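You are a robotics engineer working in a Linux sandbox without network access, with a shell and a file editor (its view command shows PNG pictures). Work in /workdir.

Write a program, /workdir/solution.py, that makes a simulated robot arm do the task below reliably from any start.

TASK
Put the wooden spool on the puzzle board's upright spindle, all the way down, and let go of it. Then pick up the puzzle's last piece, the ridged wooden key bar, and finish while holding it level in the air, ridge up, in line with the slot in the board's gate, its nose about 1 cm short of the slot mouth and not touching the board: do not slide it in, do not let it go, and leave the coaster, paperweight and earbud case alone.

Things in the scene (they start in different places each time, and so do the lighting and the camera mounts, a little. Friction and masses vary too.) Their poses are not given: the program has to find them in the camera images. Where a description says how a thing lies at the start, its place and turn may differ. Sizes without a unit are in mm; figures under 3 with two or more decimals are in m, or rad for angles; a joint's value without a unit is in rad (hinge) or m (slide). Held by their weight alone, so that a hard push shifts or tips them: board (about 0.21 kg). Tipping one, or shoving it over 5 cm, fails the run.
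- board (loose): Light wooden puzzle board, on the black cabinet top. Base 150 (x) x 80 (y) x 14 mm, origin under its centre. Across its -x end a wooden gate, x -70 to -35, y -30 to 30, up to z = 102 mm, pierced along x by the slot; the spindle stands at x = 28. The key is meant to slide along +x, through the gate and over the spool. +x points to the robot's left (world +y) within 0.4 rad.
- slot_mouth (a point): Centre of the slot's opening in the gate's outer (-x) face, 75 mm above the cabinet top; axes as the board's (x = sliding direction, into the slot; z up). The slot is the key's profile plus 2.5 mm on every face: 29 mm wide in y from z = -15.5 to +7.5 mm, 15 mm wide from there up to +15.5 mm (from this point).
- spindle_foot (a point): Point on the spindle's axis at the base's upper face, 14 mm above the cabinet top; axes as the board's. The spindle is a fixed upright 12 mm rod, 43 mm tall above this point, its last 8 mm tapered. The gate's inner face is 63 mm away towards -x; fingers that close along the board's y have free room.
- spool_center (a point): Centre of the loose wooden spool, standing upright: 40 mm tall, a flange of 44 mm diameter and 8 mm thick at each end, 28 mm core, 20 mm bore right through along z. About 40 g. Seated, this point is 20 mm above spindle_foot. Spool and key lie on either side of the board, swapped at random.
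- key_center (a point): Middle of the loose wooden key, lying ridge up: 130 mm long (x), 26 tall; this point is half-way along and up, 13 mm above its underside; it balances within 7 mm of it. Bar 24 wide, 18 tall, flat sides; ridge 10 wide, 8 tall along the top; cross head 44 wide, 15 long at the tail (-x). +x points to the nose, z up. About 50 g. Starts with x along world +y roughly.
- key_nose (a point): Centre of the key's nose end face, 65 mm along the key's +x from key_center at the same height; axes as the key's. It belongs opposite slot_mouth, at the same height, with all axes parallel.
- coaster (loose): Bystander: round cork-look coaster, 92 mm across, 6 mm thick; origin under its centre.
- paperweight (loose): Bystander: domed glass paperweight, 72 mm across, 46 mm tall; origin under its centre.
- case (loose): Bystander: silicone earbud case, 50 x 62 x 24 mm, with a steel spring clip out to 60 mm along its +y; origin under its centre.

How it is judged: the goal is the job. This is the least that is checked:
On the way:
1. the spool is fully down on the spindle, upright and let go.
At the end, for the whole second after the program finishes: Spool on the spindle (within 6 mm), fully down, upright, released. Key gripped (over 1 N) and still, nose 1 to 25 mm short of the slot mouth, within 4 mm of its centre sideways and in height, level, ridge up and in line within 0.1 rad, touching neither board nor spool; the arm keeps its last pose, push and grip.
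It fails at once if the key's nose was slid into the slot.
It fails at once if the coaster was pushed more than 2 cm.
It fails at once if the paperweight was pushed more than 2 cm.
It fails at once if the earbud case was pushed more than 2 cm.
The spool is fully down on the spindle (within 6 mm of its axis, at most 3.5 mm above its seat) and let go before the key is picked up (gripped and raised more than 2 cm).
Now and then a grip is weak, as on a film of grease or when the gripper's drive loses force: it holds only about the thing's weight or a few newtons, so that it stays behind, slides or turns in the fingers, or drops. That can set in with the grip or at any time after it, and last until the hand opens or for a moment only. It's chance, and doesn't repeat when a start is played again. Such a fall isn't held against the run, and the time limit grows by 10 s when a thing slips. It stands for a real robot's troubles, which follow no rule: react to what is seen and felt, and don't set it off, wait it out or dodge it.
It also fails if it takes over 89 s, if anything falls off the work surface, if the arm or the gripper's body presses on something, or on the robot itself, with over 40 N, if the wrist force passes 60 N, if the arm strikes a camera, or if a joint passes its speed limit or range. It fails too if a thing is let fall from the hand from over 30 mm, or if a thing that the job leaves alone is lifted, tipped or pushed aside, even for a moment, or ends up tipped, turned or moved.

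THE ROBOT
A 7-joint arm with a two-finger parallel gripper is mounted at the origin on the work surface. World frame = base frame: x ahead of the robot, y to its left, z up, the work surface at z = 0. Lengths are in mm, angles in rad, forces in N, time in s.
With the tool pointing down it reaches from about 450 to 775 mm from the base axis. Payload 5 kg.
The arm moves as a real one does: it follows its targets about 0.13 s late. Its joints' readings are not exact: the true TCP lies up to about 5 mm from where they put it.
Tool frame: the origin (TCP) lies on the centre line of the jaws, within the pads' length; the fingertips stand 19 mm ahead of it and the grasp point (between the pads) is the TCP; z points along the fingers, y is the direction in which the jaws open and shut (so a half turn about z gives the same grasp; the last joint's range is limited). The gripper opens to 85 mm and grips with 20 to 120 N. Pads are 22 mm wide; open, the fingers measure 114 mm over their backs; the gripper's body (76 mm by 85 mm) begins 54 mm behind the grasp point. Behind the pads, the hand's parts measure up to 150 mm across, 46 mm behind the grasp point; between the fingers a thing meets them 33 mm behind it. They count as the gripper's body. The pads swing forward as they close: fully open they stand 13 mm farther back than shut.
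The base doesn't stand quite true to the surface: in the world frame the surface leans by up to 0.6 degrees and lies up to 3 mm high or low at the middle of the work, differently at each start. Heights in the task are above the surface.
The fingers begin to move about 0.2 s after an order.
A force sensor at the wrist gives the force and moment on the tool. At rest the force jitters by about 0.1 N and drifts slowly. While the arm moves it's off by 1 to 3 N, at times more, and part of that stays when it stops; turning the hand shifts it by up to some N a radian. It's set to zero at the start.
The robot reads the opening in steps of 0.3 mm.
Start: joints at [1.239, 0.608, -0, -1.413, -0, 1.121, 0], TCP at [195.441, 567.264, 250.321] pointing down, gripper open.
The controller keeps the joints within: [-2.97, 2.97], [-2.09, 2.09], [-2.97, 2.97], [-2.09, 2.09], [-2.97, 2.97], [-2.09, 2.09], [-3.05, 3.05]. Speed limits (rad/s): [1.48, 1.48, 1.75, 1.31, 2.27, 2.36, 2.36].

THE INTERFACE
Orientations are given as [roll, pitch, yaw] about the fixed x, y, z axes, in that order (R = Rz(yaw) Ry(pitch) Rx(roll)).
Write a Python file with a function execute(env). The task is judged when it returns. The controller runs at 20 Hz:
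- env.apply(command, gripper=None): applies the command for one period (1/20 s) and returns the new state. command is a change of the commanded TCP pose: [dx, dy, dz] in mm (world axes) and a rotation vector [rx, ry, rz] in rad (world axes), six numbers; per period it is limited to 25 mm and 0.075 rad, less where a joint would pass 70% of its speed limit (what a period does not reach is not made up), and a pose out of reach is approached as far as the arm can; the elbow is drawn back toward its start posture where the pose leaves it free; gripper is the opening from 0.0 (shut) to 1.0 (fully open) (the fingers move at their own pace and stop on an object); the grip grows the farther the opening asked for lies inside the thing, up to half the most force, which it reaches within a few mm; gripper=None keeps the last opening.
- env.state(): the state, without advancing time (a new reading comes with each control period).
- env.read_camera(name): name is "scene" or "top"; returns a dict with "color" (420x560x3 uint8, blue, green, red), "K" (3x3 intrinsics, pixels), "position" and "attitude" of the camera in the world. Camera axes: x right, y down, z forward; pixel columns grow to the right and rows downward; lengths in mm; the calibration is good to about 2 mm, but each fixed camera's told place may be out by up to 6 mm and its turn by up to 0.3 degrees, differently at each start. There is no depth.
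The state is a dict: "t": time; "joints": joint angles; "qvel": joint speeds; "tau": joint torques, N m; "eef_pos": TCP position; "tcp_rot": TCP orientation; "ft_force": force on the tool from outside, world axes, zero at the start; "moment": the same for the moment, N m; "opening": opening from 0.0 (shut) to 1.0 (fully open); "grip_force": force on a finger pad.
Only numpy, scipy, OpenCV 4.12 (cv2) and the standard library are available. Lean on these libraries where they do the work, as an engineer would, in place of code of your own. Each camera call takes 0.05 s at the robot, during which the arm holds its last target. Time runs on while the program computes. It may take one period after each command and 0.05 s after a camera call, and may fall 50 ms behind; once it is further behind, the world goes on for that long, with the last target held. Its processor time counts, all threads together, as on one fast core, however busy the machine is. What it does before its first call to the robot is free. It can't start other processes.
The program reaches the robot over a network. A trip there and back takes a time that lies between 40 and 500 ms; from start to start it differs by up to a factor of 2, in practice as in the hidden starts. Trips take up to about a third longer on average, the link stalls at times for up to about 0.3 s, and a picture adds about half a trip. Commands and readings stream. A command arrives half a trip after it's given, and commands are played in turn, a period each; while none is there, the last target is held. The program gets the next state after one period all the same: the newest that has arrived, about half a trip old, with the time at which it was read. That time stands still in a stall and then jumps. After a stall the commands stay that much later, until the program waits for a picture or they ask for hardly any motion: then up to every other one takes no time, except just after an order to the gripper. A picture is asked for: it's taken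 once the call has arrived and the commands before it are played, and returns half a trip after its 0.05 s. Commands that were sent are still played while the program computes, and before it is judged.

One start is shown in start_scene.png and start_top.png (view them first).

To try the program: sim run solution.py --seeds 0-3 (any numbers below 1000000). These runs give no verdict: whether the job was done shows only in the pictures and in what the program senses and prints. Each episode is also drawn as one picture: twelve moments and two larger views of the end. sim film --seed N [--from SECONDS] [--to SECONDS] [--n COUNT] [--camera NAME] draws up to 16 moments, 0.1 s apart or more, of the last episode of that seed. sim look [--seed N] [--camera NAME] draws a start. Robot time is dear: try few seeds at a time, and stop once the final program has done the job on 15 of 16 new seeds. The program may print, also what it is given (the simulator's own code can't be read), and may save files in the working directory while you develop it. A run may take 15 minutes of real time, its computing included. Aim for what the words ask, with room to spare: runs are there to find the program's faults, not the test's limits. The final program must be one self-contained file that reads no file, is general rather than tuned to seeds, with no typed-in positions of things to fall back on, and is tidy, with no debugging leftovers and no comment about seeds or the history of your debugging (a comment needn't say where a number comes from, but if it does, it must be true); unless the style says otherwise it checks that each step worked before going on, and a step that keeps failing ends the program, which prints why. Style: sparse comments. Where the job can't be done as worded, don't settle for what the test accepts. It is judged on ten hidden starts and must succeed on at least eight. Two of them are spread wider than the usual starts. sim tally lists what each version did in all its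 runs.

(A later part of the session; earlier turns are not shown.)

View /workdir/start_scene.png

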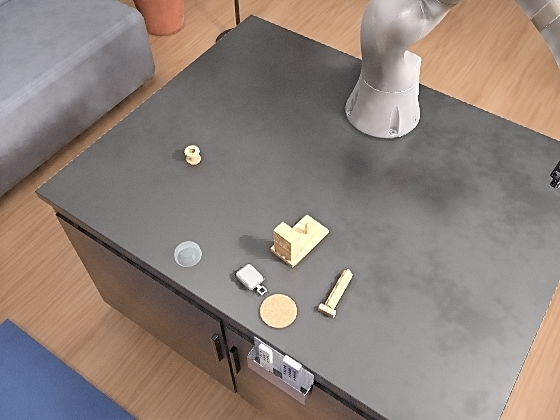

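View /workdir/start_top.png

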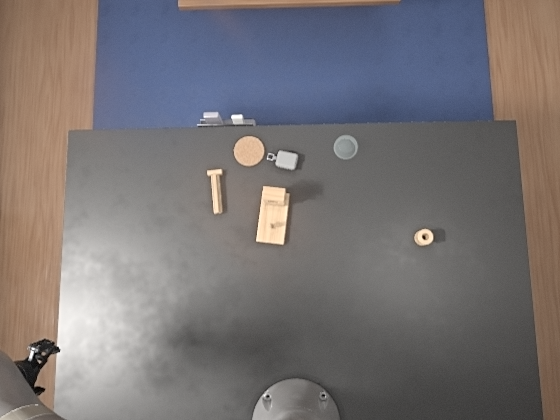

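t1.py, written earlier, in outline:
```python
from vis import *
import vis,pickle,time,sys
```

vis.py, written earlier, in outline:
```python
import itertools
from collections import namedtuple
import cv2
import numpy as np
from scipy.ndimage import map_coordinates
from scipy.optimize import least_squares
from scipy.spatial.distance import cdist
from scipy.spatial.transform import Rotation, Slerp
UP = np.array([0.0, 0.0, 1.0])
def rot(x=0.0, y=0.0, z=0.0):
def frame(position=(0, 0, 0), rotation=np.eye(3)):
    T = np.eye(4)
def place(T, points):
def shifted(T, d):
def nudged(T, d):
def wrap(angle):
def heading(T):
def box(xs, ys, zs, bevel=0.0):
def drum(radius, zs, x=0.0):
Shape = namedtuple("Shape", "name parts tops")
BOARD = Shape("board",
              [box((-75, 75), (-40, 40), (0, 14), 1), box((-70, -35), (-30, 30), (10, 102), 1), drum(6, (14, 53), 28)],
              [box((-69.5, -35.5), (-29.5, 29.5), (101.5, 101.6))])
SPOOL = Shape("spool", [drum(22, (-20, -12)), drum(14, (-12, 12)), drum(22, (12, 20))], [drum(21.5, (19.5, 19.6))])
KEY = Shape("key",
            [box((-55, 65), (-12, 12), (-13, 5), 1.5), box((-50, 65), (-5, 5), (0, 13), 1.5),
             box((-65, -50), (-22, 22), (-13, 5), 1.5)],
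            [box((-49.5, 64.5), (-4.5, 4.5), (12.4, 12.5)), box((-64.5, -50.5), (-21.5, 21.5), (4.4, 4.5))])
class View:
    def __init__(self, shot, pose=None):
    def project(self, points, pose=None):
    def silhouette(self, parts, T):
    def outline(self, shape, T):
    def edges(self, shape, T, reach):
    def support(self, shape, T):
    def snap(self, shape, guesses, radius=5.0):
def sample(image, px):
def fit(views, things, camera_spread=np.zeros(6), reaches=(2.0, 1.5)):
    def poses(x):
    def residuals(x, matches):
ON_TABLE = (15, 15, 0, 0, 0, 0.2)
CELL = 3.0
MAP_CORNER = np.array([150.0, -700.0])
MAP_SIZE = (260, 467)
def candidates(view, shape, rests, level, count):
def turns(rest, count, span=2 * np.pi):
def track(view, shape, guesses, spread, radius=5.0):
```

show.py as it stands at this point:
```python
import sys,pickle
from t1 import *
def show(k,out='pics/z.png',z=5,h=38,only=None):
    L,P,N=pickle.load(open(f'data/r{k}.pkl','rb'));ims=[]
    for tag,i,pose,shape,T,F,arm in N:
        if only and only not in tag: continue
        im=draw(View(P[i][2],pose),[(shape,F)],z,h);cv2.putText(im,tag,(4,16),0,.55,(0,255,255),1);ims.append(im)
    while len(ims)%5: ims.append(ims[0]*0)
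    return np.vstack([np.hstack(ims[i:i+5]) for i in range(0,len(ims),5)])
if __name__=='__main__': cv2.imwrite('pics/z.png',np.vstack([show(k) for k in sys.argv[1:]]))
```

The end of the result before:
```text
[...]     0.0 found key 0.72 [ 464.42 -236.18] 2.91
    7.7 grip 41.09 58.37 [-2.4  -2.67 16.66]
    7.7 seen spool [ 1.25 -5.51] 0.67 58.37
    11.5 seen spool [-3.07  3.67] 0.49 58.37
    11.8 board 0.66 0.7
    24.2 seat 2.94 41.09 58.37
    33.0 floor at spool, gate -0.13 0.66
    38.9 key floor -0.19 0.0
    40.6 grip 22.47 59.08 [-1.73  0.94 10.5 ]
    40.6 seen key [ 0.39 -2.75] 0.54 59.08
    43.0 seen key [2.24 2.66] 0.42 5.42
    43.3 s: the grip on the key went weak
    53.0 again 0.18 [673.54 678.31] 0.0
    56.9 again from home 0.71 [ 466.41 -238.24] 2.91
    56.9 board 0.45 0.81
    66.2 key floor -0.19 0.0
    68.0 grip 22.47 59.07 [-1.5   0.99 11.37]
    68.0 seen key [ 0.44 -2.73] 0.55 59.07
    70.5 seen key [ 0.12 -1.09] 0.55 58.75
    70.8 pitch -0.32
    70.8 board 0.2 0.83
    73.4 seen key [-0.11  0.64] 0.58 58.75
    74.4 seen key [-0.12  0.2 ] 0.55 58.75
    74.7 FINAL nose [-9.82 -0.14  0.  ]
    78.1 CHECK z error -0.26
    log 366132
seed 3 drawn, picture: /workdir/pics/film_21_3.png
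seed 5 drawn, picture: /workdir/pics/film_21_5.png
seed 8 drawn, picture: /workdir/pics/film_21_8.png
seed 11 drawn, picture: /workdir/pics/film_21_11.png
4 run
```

```bash
cd /workdir; python3 - <<'E'
from show import *
rows=[show(k,z=5,h=34,only='key')[:345] for k in (375681,374507,400827,366132)]
cv2.imwrite('pics/z.png',np.vstack(rows))
np.set_printoptions(linewidth=200,suppress=True,precision=1)
for k in (375681,374507,400827,366132):
    L,P,N=pickle.load(open(f'data/r{k}.pkl','rb'))
    f=np.linalg.norm(L[:,4:7],axis=1);from scipy.signal import find_peaks
    print(k,[(round(L[i,0],1).item(),round(f[i])) for i in find_peaks(f,height=8,distance=30,prominence=5)[0]], 'J3max',np.abs(L[:,11]).max().round(2),'J4',L[:,12].min().round(2),L[:,12].max().round(2))
L,P,N=pickle.load(open(f'data/r366132.pkl','rb'))
print(L[::10,[0,1,2,3,7]].T)
cv2.imwrite('pics/z2.png',np.hstack([p[2]['color'] for p in P if 50<p[1]<58]))
E
```

View /workdir/pics/z.png

View /workdir/pics/z2.png

```text
Traceback (most recent call last):
  File "<stdin>", line 2, in <module>
  File "/workdir/show.py", line 4, in show
    L,P,N=pickle.load(open(f'data/r{k}.pkl','rb'));ims=[]
          ~~~~~~~~~~~^^^^^^^^^^^^^^^^^^^^^^^^^^^^^
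ModuleNotFoundError: No module named 'program'
```

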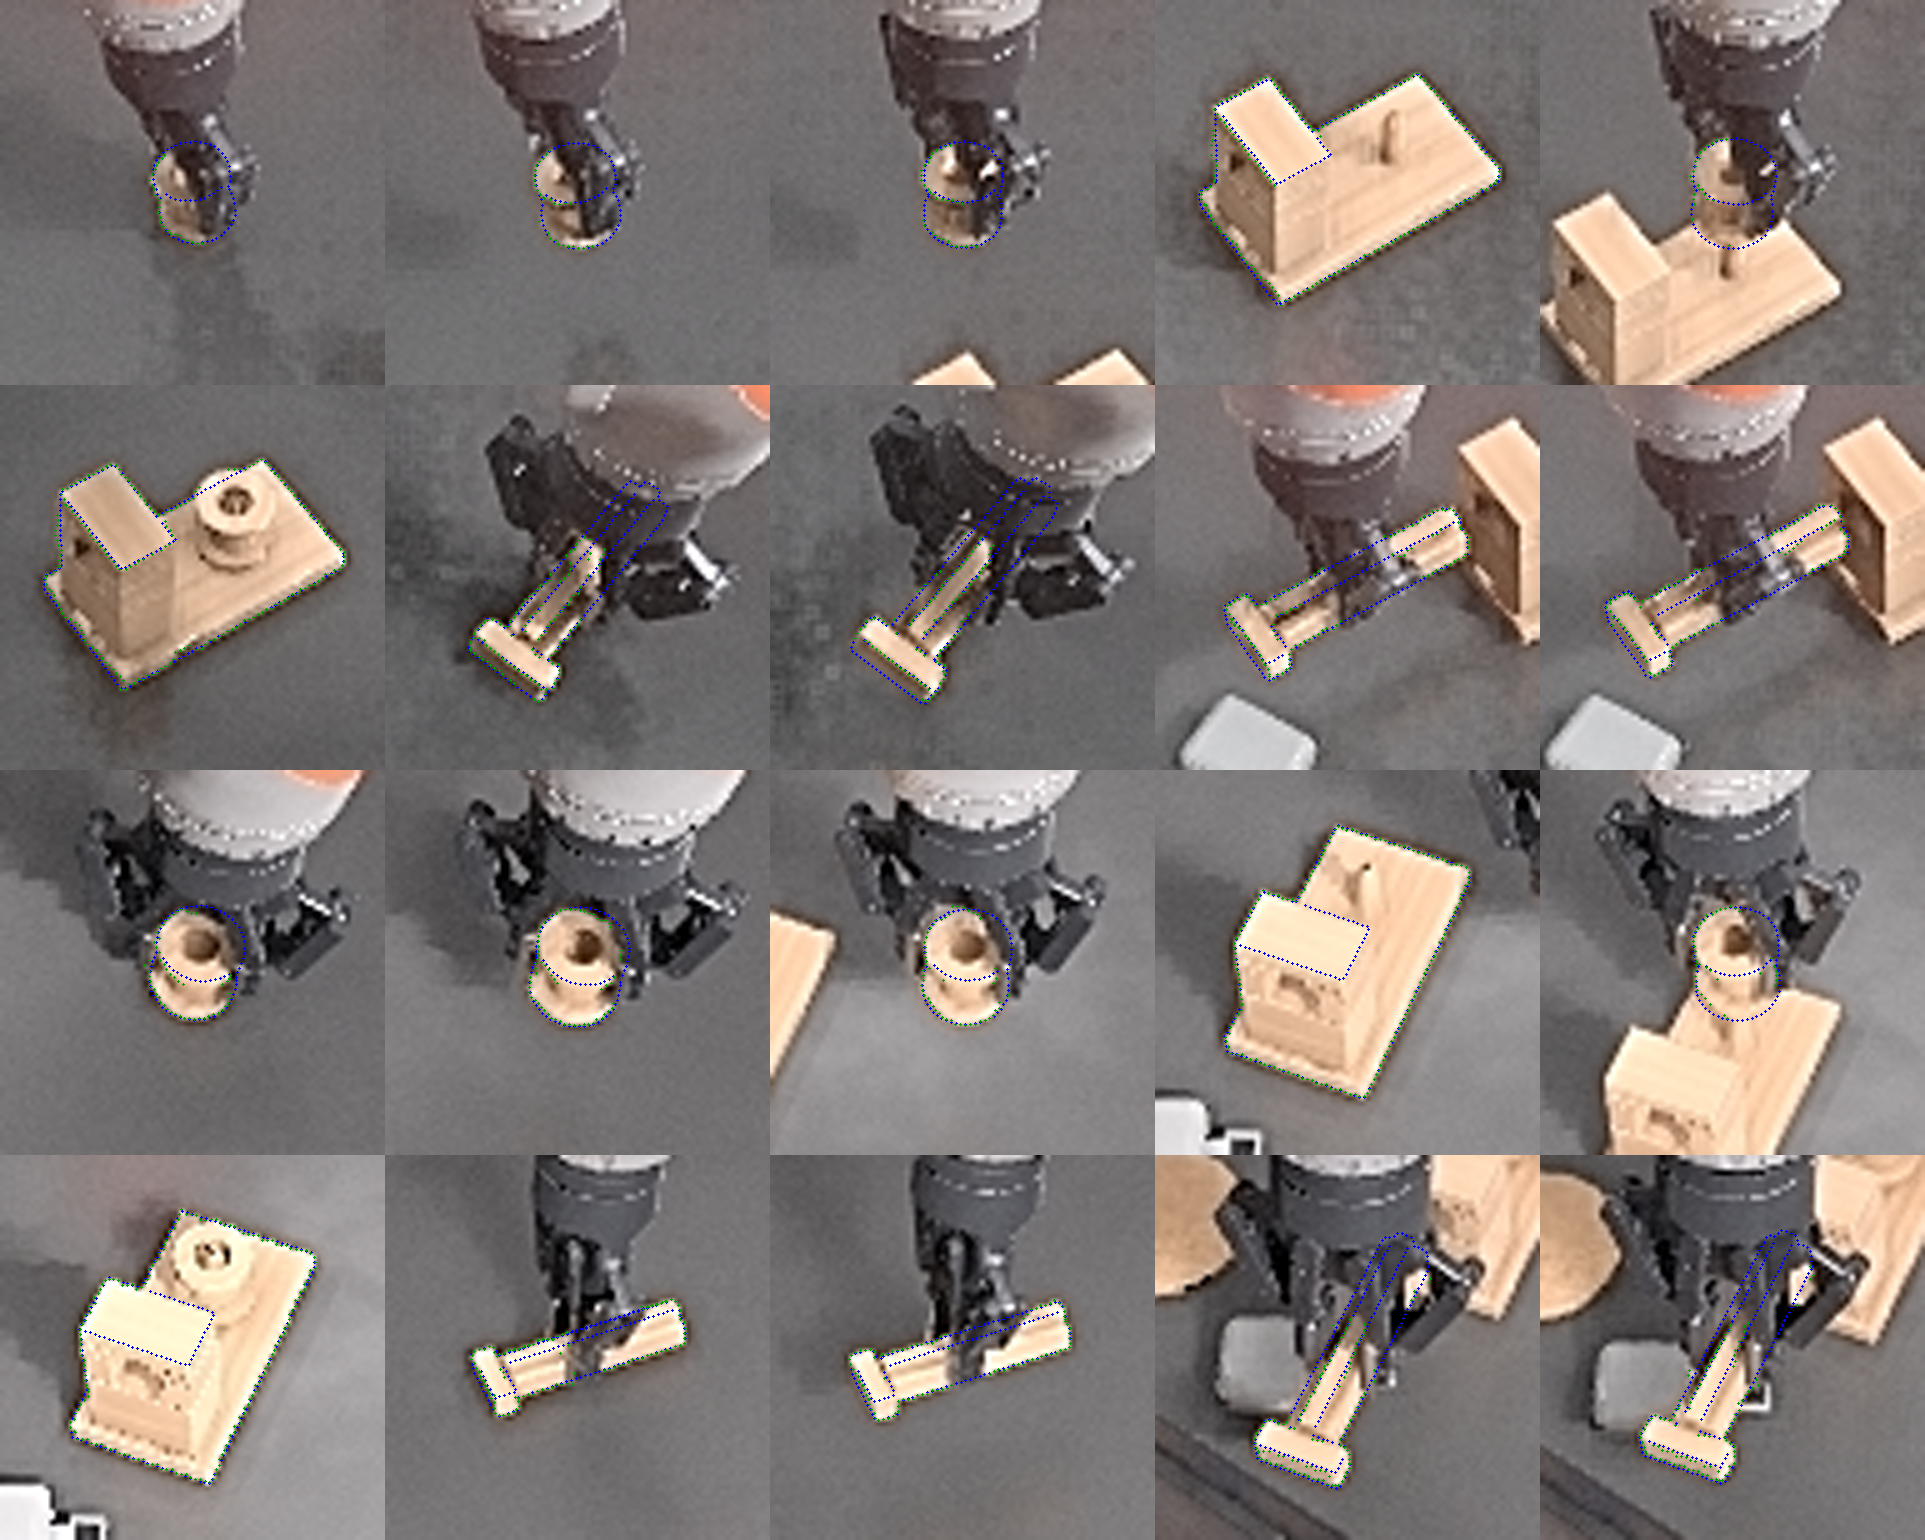

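```text
The path /workdir/pics/z2.png does not exist. Please provide a valid path.
```

```bash
cd /workdir; sed -i 's/^from t1 import \*/from t1 import *\nimport vis; sys.modules["program"]=vis/' show.py; python3 - <<'E'
from show import *
rows=[show(k,z=5,h=34,only='key')[:345] for k in (375681,374507,400827,366132)]
cv2.imwrite('pics/z.png',np.vstack(rows))
np.set_printoptions(linewidth=200,suppress=True,precision=1)
for k in (375681,374507,400827,366132):
    L,P,N=pickle.load(open(f'data/r{k}.pkl','rb'))
    f=np.linalg.norm(L[:,4:7],axis=1);from scipy.signal import find_peaks
    print(k,[(round(L[i,0],1).item(),round(f[i])) for i in find_peaks(f,height=8,distance=30,prominence=5)[0]], 'J3max',np.abs(L[:,11]).max().round(2),'J4',L[:,12].min().round(2),L[:,12].max().round(2))
L,P,N=pickle.load(open(f'data/r366132.pkl','rb'))
for r in L[::15,[0,1,2,3,7]]: print(r,end='')
cv2.imwrite('pics/z2.png',np.hstack([p[2]['color'] for p in P if 50<p[1]<58]))
E
```

View /workdir/pics/z.png

View /workdir/pics/z2.png

```text
375681 [(8.0, 12), (25.7, 43), (32.8, 32), (35.8, 22), (41.1, 17)] J3max 0.22 J4 -2.07 -1.35
374507 [(7.1, 16), (25.4, 32), (30.6, 18), (34.1, 12), (44.1, 25)] J3max 0.25 J4 -1.73 -1.07
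400827 [(5.1, 12), (21.0, 19), (25.9, 18), (30.1, 17), (39.0, 41)] J3max 0.18 J4 -1.87 -0.62
366132 [(8.2, 17), (24.3, 26), (30.0, 23), (33.1, 17), (39.0, 27), (50.9, 12), (66.4, 30), (68.4, 12)] J3max 0.34 J4 -1.75 -0.81
[  3.6 195.4 567.3 250.3   1. ][  4.3 232.5 549.  231.1   0.9][  5.1 351.6 464.4 162.6   0.9][  5.9 370.9 446.1  96.6   0.9][  6.6 370.7 445.9  33.    0.9][  7.4 370.8 446.   33.4   0.5][  8.5 370.7 445.9  37.2   0.5][  9.2 371.1 445.8 103.8   0.5][ 10.  473.2 365.7 105.    0.5][ 10.7 582.7 219.4 105.    0.5][ 11.5 625.7 119.  105.    0.5][ 12.5 615.3  80.2 105.    0.5][ 13.1 582.6  -2.7 105.    0.5][ 14.  581.   -5.7  96.3   0.5][ 14.7 581.   -5.7  93.5   0.5][ 15.5 581.   -5.7  91.    0.5][ 16.2 581.   -5.7  88.3   0.5][ 17.  581.   -5.7  85.5   0.5][ 17.7 581.   -5.7  82.8   0.5][ 18.5 581.   -5.7  80.    0.5][ 19.2 581.   -5.7  77.5   0.5][ 20.  581.   -5.7  72.9   0.5][ 20.7 581.   -5.7  68.    0.5][ 21.5 581.   -5.7  63.2   0.5][ 22.2 581.   -5.7  58.3   0.5][ 23.  581.   -5.7  54.3   0.5][ 23.7 581.   -5.7  51.6   0.5][ 24.4 581.1  -5.7  50.1   0.5][ 25.2 580.9  -5.7  64.3   0.7][ 26.  581.   -5.7  82.8   0.7][ 26.7 581.   -5.7  82.2   0.3][ 27.5 581.   -5.7  79.9   0.3][ 28.2 581.   -5.7  77.6   0.3][ 29.  581.   -5.7  75.3   0.3][ 29.7 581.   -5.7  73.    0.3][ 30.5 581.1  -5.7 105.5   0.3][ 31.2 627.7 -24.9 132.7   0.3][ 31.9 654.  -37.1 123.9   0.3][ 32.7 654.  -37.1 122.1   0.3][ 33.5 654.  -37.1 132.5   0.3][  34.2  598.3 -120.8  150.     0.6][  35.   470.6 -236.4  144.3    0.6][  35.7  470.1 -236.4   30.8    0.6][  36.5  470.1 -236.4   21.9    0.6][  37.2  470.1 -236.4   19.6    0.6][  38.   470.1 -236.4   17.4    0.6][  38.7  470.1 -236.4   15.1    0.6][  39.4  470.2 -236.4   20.6    0.6][  40.2  470.3 -236.5   21.     0.3][  41.2  470.1 -236.4   24.7    0.3][  41.9  471.3 -236.    83.     0.3][  42.7  567.2 -179.8   83.6    0.3][  43.7  573.9 -174.9   83.8    0.3][  44.4  571.8 -176.5  147.2    0.3][  45.2  479.6 -232.2  147.8    0.3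][  45.9  470.  -236.4   84.9    0.3][  46.7  470.2 -236.4   67.8    0.3][  47.4  470.1 -236.4   45.1    0.3][  48.2  470.1 -236.4   41.5    0.3][  48.9  470.1 -236.4   37.5    0.3][  49.7  470.1 -236.4   33.5    0.3][  50.4  470.2 -236.4   29.6    0.3][  51.2  470.2 -236.4   28.5    0.4][  51.9  470.  -236.4   42.3    0.8][  52.7  470.4 -236.5  210.5    0.8][  54.4  485.9 -208.8  221.1    0.8][ 55.1 547.   78.7 230.8   0.8][ 55.9 435.7 378.9 241.    0.8][ 56.6 209.1 561.2 249.9   0.8][ 58.9 201.2 564.8 249.7   0.8][ 59.7 416.8 403.1 222.7   0.6][ 60.5 545.  105.  188.8   0.6][  61.2  493.1 -196.1  155.4    0.6][  61.9  469.5 -239.    93.2    0.6][  62.7  469.3 -238.9   22.8    0.6][  63.5  469.3 -238.9   20.8    0.6][  64.2  469.3 -238.9   19.1    0.6][  65.   469.3 -238.9   17.5    0.6][  65.7  469.3 -238.9   15.8    0.6][  66.4  469.4 -239.    14.7    0.6][  67.2  469.3 -238.9   20.8    0.6][  67.9  469.5 -239.    21.     0.3][  69.   469.3 -238.9   51.1    0.3][  69.8  499.1 -224.2   83.6    0.3][  70.5  573.7 -175.    83.6    0.3][  71.5  628.3 -168.6   83.6    0.3][  72.3  717.5 -150.4   83.5    0.3][ 73.  744.7 -86.   83.6   0.3][ 74.  748.8 -71.   83.6   0.3][ 74.9 742.3 -69.1  84.9   0.3][ 75.7 736.7 -66.6 133.1   0.3][ 76.4 659.6 -36.  127.6   0.3][ 77.2 653.1 -33.8 126.3   0.3][ 78.  653.1 -33.8 124.1   0.3]
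```

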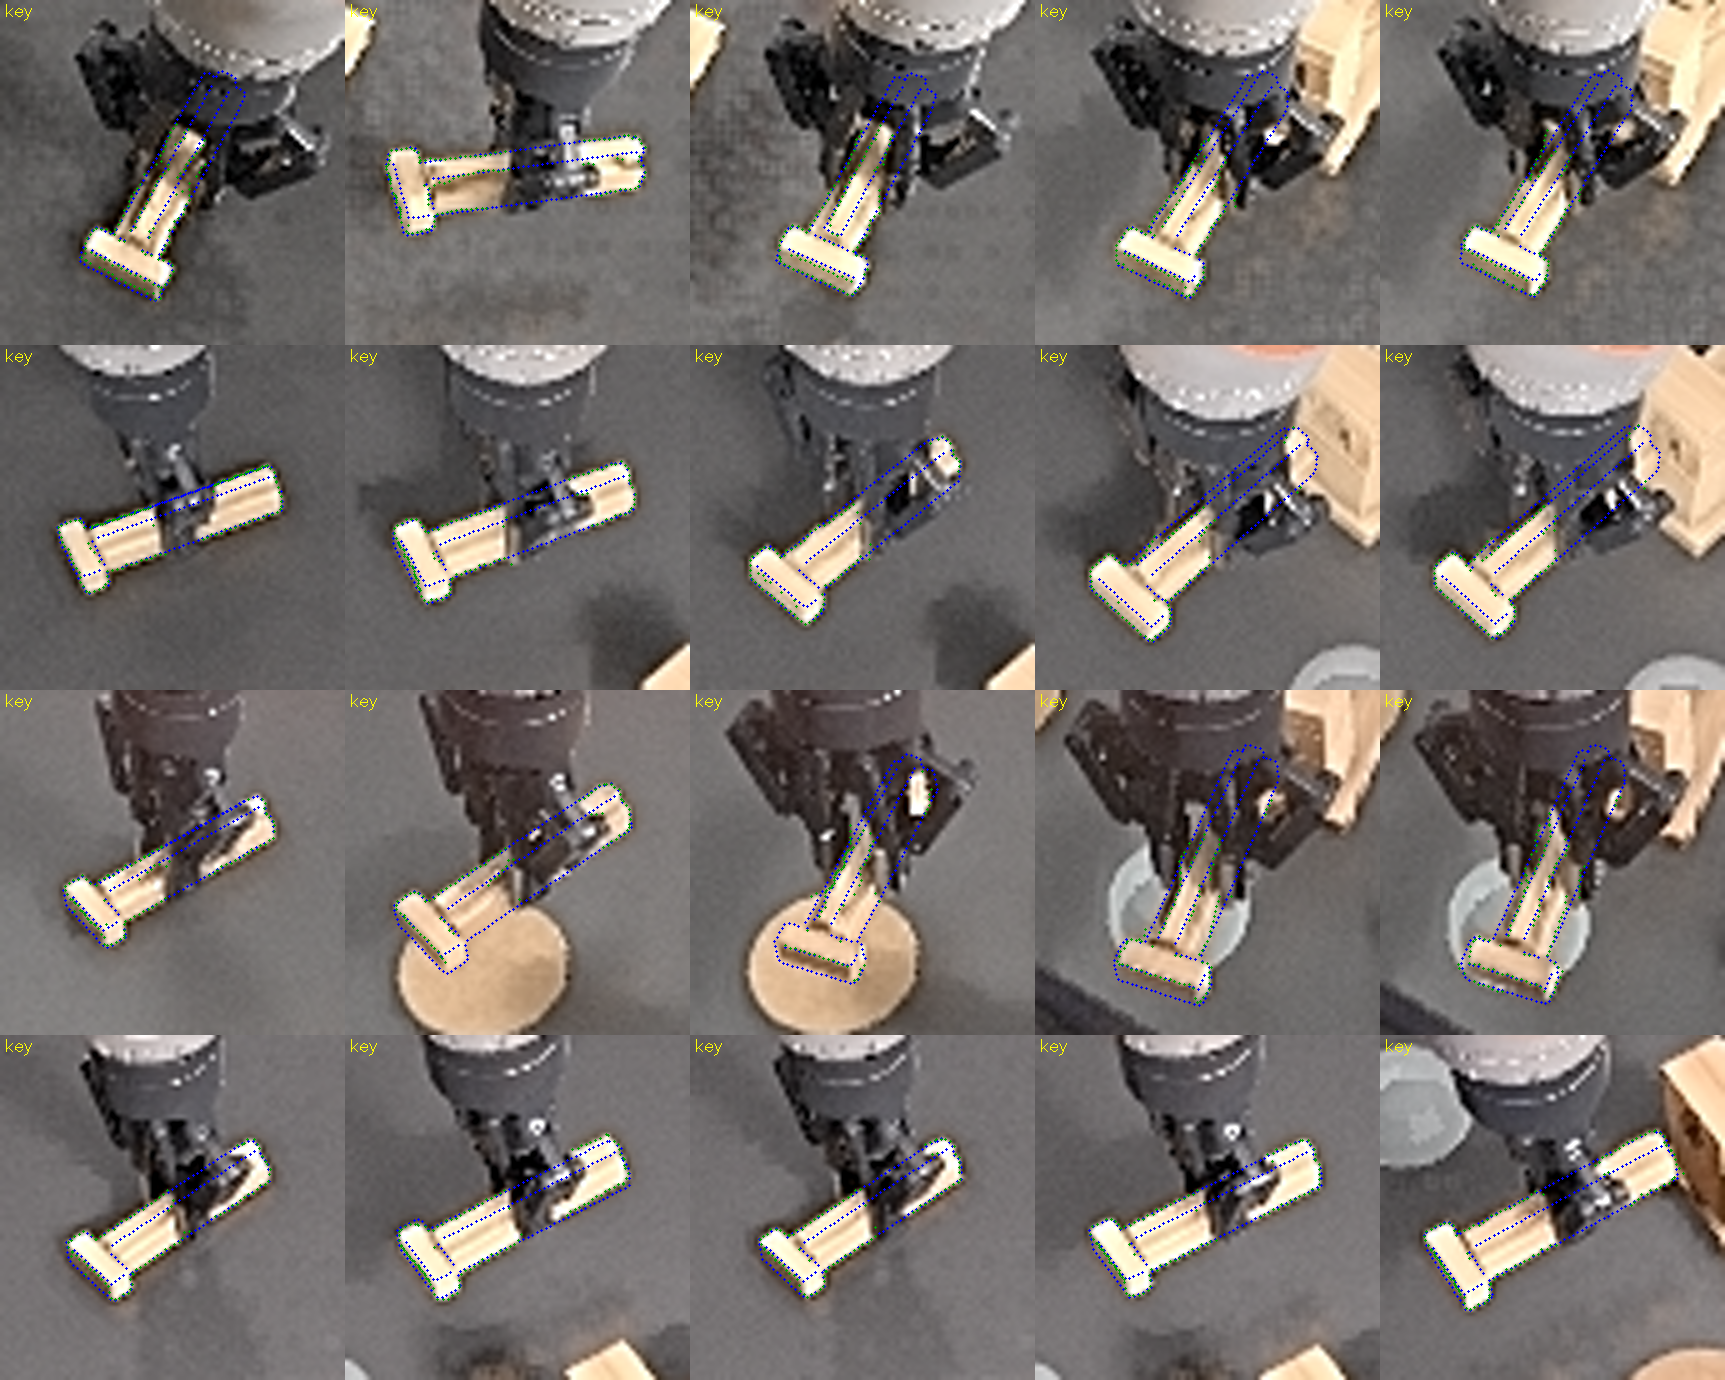

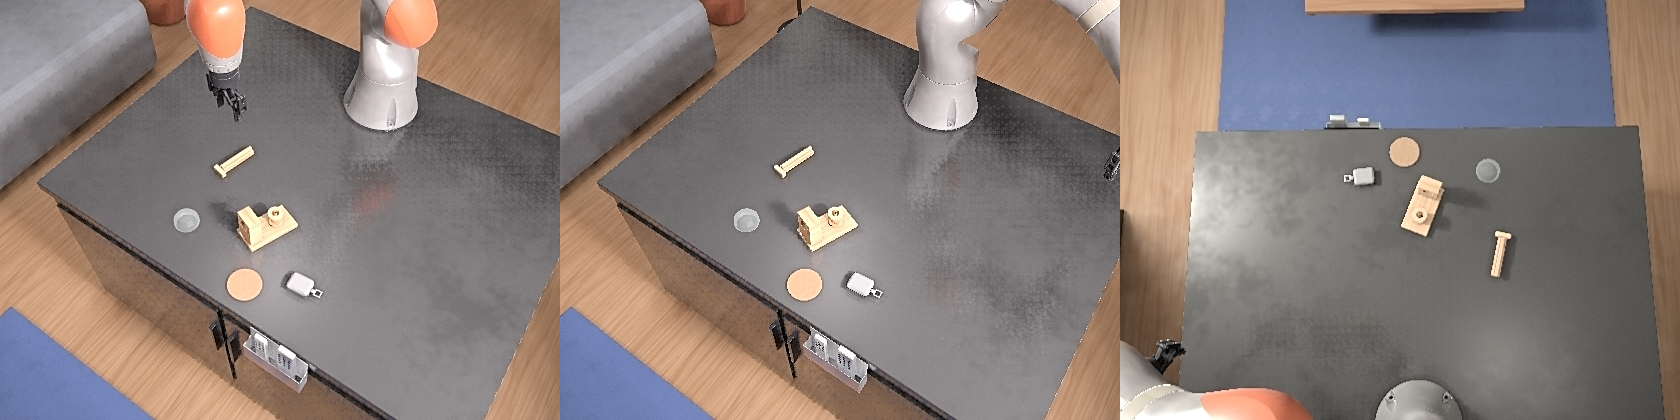

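```bash
cd /workdir; python3 - <<'E'
from show import *
np.set_printoptions(linewidth=200,suppress=True,precision=2)
L,P,N=pickle.load(open(f'data/r400827.pkl','rb'))
print(L[(L[:,0]>38.5)&(L[:,0]<39.4)][:,:9])
L,P,N=pickle.load(open(f'data/r375681.pkl','rb'))
print(L[(L[:,0]>25.3)&(L[:,0]<26.3)][:,:9])
E
```

```text
[[  38.52  477.09 -236.38   24.23   -0.04    1.74   -0.22    0.65    0.  ]
 [  38.58  477.08 -236.38   24.23    0.02    1.52   -0.38    0.65    0.  ]
 [  38.62  477.07 -236.38   24.23   -0.1     1.37   -0.24    0.65    0.  ]
 [  38.67  477.08 -236.37   24.23   -0.16    1.53   -0.19    0.65    0.  ]
 [  38.72  477.07 -236.38   24.23   -0.04    1.43   -0.41    0.65    0.  ]
 [  38.77  477.08 -236.38   24.23    0.06    1.4    -0.38    0.62    0.  ]
 [  38.82  477.07 -236.39   24.24   -0.01    1.47   -0.23    0.54    0.  ]
 [  38.88  477.08 -236.38   24.24   -0.08    1.54   -0.46    0.43    0.  ]
 [  38.92  477.08 -236.37   24.24   -0.03    1.68    0.05    0.34    0.  ]
 [  38.98  477.09 -236.37   24.27  -11.28    7.42   38.35    0.26   58.06]
 [  39.02  477.27 -236.46   24.45   -0.96    2.16    8.36    0.26   58.94]
 [  39.08  477.27 -236.47   24.44   -1.16    2.51    9.59    0.26   59.05]
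 [  39.12  477.28 -236.45   24.44   -1.3     2.38    9.63    0.26   59.05]
 [  39.17  477.27 -236.48   24.45   -1.27    2.58    9.65    0.26   59.05]
 [  39.22  477.27 -236.46   24.45   -1.28    2.42    9.48    0.26   59.05]
 [  39.27  477.28 -236.46   24.45   -1.22    2.65    9.71    0.26   59.05]]
[[ 25.33 407.39 100.36  47.69   0.01  -0.33  -0.47   0.48  60.49]
 [ 25.38 407.4  100.36  47.53   0.12  -0.09  -0.85   0.48  60.49]
 [ 25.43 407.39 100.37  47.35  -0.04  -0.15  -0.54   0.48  60.49]
 [ 25.48 407.39 100.36  47.19  -0.26  -0.72   1.06   0.48  60.71]
 [ 25.53 407.4  100.33  47.09  -1.54  -1.81   8.93   0.48  61.34]
 [ 25.57 407.41 100.32  47.02  -3.04  -2.21  15.62   0.48  61.88]
 [ 25.63 407.43 100.31  46.92  -4.71  -2.89  25.62   0.48  62.63]
 [ 25.68 407.44 100.31  46.84  -6.51  -3.29  34.13   0.48  63.3 ]
 [ 25.73 407.47 100.32  46.78  -8.2   -3.6   41.97   0.48  63.91]
 [ 25.77 407.42 100.31  46.85  -6.51  -3.01  30.78   0.48  62.9 ]
 [ 25.83 407.49 100.36  47.1   -0.59  -0.46   4.56   0.48  60.79]
 [ 25.88 407.46 100.38  47.22   0.16  -0.41  -0.5    0.48  60.48]
 [ 25.92 407.43 100.37  47.27   0.13  -0.3   -0.53   0.48  60.48]
 [ 25.98 407.41 100.36  47.33   0.18  -0.51  -0.4    0.51   0.  ]
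 [ 26.01 407.4  100.36  47.35   0.2   -0.39  -0.48   0.56   0.  ]
 [ 26.08 407.4  100.36  47.38   0.05  -0.24  -0.47   0.69   0.  ]
 [ 26.13 407.41 100.37  47.39   0.16  -0.21  -0.33   0.73   0.  ]
 [ 26.18 407.4  100.37  47.39   0.27  -0.3   -0.42   0.73   0.  ]
 [ 26.23 407.4  100.36  47.39   0.24  -0.07  -0.42   0.73   0.  ]
 [ 26.27 407.4  100.36  47.39   0.18  -0.18  -0.52   0.73   0.  ]]
```

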